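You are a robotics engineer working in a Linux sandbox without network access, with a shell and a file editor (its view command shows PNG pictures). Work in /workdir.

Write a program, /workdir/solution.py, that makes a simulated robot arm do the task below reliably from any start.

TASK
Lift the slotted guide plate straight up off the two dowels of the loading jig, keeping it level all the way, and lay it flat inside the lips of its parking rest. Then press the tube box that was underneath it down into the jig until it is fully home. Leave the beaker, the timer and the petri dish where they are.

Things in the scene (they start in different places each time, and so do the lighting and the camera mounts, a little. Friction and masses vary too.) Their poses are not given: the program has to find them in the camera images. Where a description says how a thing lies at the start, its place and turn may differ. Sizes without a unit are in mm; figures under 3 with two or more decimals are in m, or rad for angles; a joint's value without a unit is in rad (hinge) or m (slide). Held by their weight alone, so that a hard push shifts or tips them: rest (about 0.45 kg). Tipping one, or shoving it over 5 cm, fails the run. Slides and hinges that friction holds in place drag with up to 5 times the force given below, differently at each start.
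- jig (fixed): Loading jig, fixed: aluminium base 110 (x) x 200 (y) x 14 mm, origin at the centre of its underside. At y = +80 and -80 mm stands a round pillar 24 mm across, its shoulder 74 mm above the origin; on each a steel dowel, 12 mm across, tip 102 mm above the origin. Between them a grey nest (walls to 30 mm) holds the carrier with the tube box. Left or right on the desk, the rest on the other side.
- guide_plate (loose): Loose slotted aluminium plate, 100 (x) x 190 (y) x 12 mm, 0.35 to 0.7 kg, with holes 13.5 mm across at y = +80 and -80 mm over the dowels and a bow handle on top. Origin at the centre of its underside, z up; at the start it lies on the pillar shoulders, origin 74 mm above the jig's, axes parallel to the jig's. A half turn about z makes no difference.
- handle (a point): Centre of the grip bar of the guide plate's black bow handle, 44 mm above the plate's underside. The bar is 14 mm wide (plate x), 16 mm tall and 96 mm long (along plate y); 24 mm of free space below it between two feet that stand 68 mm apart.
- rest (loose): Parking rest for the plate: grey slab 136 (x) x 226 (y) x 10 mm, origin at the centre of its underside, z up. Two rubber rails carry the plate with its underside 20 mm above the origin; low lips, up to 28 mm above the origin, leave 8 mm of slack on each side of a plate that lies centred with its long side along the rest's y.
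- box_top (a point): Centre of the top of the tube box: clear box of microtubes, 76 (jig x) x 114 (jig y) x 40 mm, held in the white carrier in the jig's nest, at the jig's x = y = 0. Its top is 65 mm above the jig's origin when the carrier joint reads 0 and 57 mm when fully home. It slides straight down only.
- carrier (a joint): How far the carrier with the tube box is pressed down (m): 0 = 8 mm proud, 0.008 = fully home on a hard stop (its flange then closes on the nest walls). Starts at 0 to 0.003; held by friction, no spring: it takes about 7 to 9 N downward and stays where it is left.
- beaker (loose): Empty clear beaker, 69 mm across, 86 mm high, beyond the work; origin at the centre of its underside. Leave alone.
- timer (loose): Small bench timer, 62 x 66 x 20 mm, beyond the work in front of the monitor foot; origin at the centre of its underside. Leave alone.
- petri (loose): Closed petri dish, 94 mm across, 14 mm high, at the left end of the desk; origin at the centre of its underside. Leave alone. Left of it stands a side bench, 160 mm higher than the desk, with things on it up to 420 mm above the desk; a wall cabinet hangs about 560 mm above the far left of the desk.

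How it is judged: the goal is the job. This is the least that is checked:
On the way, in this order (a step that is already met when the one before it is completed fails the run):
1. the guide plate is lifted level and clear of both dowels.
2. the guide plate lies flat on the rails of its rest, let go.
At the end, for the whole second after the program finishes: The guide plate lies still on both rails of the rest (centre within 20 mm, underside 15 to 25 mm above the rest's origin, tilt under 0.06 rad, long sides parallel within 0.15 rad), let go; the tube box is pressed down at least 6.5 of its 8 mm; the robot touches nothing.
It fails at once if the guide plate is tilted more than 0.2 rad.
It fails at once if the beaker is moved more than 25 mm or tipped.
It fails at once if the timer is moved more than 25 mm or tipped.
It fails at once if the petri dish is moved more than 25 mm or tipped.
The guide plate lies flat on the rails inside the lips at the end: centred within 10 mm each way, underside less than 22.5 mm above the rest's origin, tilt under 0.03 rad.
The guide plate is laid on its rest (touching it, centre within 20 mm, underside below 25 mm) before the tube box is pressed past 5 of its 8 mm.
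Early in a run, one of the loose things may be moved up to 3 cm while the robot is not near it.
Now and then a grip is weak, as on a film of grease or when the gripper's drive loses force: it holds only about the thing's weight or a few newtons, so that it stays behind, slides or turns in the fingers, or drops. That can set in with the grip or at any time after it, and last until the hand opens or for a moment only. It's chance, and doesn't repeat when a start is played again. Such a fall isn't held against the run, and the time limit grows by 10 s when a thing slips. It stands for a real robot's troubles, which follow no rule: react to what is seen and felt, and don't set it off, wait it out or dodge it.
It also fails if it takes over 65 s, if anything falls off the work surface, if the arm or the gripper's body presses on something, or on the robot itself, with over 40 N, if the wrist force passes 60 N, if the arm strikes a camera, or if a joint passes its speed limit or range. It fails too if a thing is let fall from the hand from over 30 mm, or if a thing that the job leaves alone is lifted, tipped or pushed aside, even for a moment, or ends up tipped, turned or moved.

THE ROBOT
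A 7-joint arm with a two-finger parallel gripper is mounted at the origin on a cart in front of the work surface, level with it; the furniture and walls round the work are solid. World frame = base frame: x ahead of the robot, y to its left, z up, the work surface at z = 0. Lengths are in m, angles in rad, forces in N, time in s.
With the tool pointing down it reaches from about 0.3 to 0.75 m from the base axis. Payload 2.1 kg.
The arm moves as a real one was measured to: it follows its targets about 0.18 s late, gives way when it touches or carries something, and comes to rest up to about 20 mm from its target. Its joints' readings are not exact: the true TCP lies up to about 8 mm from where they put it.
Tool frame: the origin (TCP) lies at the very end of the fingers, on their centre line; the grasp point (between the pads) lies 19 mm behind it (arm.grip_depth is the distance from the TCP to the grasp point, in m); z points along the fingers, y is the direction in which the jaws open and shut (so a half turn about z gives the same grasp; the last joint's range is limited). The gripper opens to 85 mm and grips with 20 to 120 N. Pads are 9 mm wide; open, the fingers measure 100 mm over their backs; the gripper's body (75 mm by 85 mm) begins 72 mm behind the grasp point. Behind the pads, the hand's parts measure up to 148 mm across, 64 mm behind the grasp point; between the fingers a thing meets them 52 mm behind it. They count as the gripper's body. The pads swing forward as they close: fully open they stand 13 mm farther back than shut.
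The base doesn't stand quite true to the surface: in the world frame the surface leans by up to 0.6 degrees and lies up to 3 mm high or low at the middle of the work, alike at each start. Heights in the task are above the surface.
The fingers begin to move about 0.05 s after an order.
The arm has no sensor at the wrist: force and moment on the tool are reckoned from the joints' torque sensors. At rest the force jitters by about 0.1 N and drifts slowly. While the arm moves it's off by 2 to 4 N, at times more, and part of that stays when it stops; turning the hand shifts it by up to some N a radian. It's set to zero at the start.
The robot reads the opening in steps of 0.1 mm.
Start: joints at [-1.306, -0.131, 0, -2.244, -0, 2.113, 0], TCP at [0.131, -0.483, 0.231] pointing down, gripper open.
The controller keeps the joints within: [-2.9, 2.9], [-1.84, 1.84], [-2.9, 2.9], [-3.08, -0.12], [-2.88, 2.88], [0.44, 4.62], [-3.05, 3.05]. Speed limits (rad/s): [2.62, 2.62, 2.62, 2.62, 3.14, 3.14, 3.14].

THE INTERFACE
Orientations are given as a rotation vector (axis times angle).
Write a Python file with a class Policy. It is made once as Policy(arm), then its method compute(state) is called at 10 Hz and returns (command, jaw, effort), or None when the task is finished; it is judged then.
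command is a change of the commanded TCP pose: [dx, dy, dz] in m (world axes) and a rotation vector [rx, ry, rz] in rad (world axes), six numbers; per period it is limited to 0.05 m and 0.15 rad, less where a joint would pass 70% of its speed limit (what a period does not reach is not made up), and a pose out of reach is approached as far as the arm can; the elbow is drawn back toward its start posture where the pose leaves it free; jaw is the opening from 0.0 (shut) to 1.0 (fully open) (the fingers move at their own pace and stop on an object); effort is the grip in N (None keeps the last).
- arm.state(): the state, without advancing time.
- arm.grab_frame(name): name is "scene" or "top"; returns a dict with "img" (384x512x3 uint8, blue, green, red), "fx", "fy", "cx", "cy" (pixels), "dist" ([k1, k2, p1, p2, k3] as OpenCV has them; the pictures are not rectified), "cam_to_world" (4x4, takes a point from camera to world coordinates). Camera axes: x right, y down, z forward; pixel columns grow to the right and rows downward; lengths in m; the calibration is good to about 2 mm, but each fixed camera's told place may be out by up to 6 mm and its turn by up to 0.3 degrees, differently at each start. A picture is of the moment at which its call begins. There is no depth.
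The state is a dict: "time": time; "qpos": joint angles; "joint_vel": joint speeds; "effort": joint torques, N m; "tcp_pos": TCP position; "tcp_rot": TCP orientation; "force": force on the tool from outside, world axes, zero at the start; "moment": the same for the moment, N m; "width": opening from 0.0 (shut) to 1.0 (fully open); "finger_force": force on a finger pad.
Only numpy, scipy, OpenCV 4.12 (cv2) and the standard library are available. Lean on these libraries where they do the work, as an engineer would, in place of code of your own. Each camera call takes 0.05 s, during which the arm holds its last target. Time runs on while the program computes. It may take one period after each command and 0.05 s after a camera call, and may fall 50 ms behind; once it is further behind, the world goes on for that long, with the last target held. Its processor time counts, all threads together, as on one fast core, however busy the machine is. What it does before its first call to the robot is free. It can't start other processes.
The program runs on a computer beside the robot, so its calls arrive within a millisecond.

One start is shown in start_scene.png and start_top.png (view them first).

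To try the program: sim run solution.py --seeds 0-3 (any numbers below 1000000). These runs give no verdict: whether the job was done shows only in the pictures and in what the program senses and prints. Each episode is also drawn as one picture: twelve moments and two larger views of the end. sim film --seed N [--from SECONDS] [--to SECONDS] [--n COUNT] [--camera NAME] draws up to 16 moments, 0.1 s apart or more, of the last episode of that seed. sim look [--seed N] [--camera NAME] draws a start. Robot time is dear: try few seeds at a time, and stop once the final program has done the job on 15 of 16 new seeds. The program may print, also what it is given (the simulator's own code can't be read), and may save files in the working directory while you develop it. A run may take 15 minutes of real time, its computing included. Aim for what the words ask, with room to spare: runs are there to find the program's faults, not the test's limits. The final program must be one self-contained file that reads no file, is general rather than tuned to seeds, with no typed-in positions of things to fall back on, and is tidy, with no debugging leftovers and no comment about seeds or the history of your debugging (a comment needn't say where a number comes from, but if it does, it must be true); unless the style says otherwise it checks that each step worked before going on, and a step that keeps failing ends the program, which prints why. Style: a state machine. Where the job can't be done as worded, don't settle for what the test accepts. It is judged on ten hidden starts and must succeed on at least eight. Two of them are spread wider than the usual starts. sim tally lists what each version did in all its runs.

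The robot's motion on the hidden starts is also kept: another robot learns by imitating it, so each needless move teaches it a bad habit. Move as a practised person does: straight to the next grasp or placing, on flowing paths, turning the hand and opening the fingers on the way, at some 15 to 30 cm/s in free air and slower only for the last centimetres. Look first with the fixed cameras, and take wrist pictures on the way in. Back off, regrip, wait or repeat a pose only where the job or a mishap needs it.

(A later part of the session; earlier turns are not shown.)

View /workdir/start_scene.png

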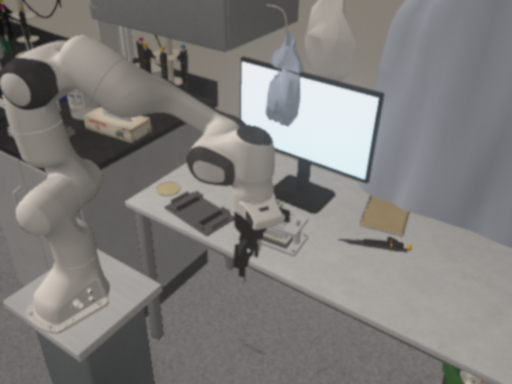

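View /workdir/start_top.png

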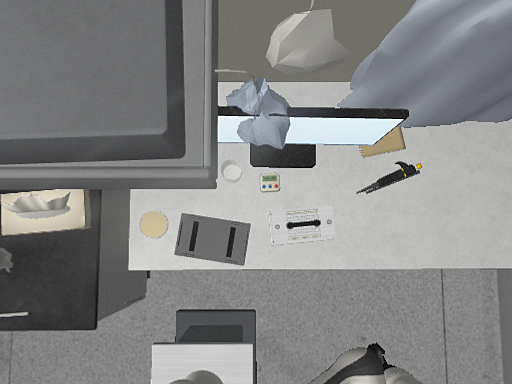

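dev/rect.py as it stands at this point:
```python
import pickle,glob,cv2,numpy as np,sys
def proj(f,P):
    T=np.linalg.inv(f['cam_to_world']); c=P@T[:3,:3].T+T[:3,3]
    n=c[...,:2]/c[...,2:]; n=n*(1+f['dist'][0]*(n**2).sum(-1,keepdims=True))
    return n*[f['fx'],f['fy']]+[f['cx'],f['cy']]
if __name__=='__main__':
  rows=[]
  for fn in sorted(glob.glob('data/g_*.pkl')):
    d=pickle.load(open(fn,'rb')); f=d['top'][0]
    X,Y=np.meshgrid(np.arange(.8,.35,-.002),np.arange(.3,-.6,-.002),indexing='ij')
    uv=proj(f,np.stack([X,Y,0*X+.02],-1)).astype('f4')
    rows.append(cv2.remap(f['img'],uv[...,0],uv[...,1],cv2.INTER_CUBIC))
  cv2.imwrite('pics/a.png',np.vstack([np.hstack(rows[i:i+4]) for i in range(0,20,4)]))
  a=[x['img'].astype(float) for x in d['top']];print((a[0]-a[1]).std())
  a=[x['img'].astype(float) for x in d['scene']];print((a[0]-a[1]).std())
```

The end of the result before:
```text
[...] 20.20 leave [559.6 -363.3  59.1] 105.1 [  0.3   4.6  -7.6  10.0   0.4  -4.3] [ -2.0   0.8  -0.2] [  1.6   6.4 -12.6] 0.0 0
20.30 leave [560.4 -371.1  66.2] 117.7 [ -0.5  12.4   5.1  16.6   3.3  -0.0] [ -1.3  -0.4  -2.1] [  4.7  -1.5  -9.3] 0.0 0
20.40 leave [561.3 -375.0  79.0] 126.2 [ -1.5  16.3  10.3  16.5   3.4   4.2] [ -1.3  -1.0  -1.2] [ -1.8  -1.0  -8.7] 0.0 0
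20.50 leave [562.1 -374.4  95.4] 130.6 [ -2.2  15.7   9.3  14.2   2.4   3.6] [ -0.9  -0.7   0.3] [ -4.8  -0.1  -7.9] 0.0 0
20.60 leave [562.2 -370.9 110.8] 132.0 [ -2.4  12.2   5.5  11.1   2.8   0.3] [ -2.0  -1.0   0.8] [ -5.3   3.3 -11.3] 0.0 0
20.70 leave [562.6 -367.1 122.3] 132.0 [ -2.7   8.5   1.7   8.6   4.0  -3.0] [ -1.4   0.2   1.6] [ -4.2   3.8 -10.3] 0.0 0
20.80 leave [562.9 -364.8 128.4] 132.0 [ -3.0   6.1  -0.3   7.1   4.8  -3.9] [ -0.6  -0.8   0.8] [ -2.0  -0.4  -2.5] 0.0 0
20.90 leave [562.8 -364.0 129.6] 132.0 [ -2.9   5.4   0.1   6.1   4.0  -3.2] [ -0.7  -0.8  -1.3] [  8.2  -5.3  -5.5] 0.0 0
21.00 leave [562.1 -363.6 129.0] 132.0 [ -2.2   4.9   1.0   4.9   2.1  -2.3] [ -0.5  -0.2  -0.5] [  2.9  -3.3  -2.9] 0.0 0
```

View /workdir/pics/film_22_1.png

```bash
cd /workdir; cat > dev/fr.py <<'E'
import pickle,numpy as np,glob,sys,cv2
sys.path.insert(0,'dev')
from rect import proj
L,F=pickle.load(open(sorted(glob.glob('data/d_*'))[int(sys.argv[1])] if len(sys.argv[1])<4 else sys.argv[1],'rb'))[:2]
for cam in ('scene','top'):
    T=[]
    for n,ph,st,f in F:
        if n!=cam: continue
        u,v=proj(f,st['tcp_pos']-[0,0,.02]); im=cv2.resize(cv2.getRectSubPix(f['img'],(110,90),(round(u)+.5,round(v)+.5)),None,fx=4,fy=4,interpolation=cv2.INTER_CUBIC)
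        cv2.putText(im,'%s %.1f'%(ph,st['time']),(5,20),0,.6,(0,0,255),2);T.append(im)
    T=T[1:]
    while len(T)%4:T.append(T[0]*0)
    cv2.imwrite('pics/%s.png'%cam,np.vstack([np.hstack(T[i:i+4]) for i in range(0,len(T),4)]))
E
python3 dev/fr.py -1
```

View /workdir/pics/scene.png

View /workdir/pics/top.png

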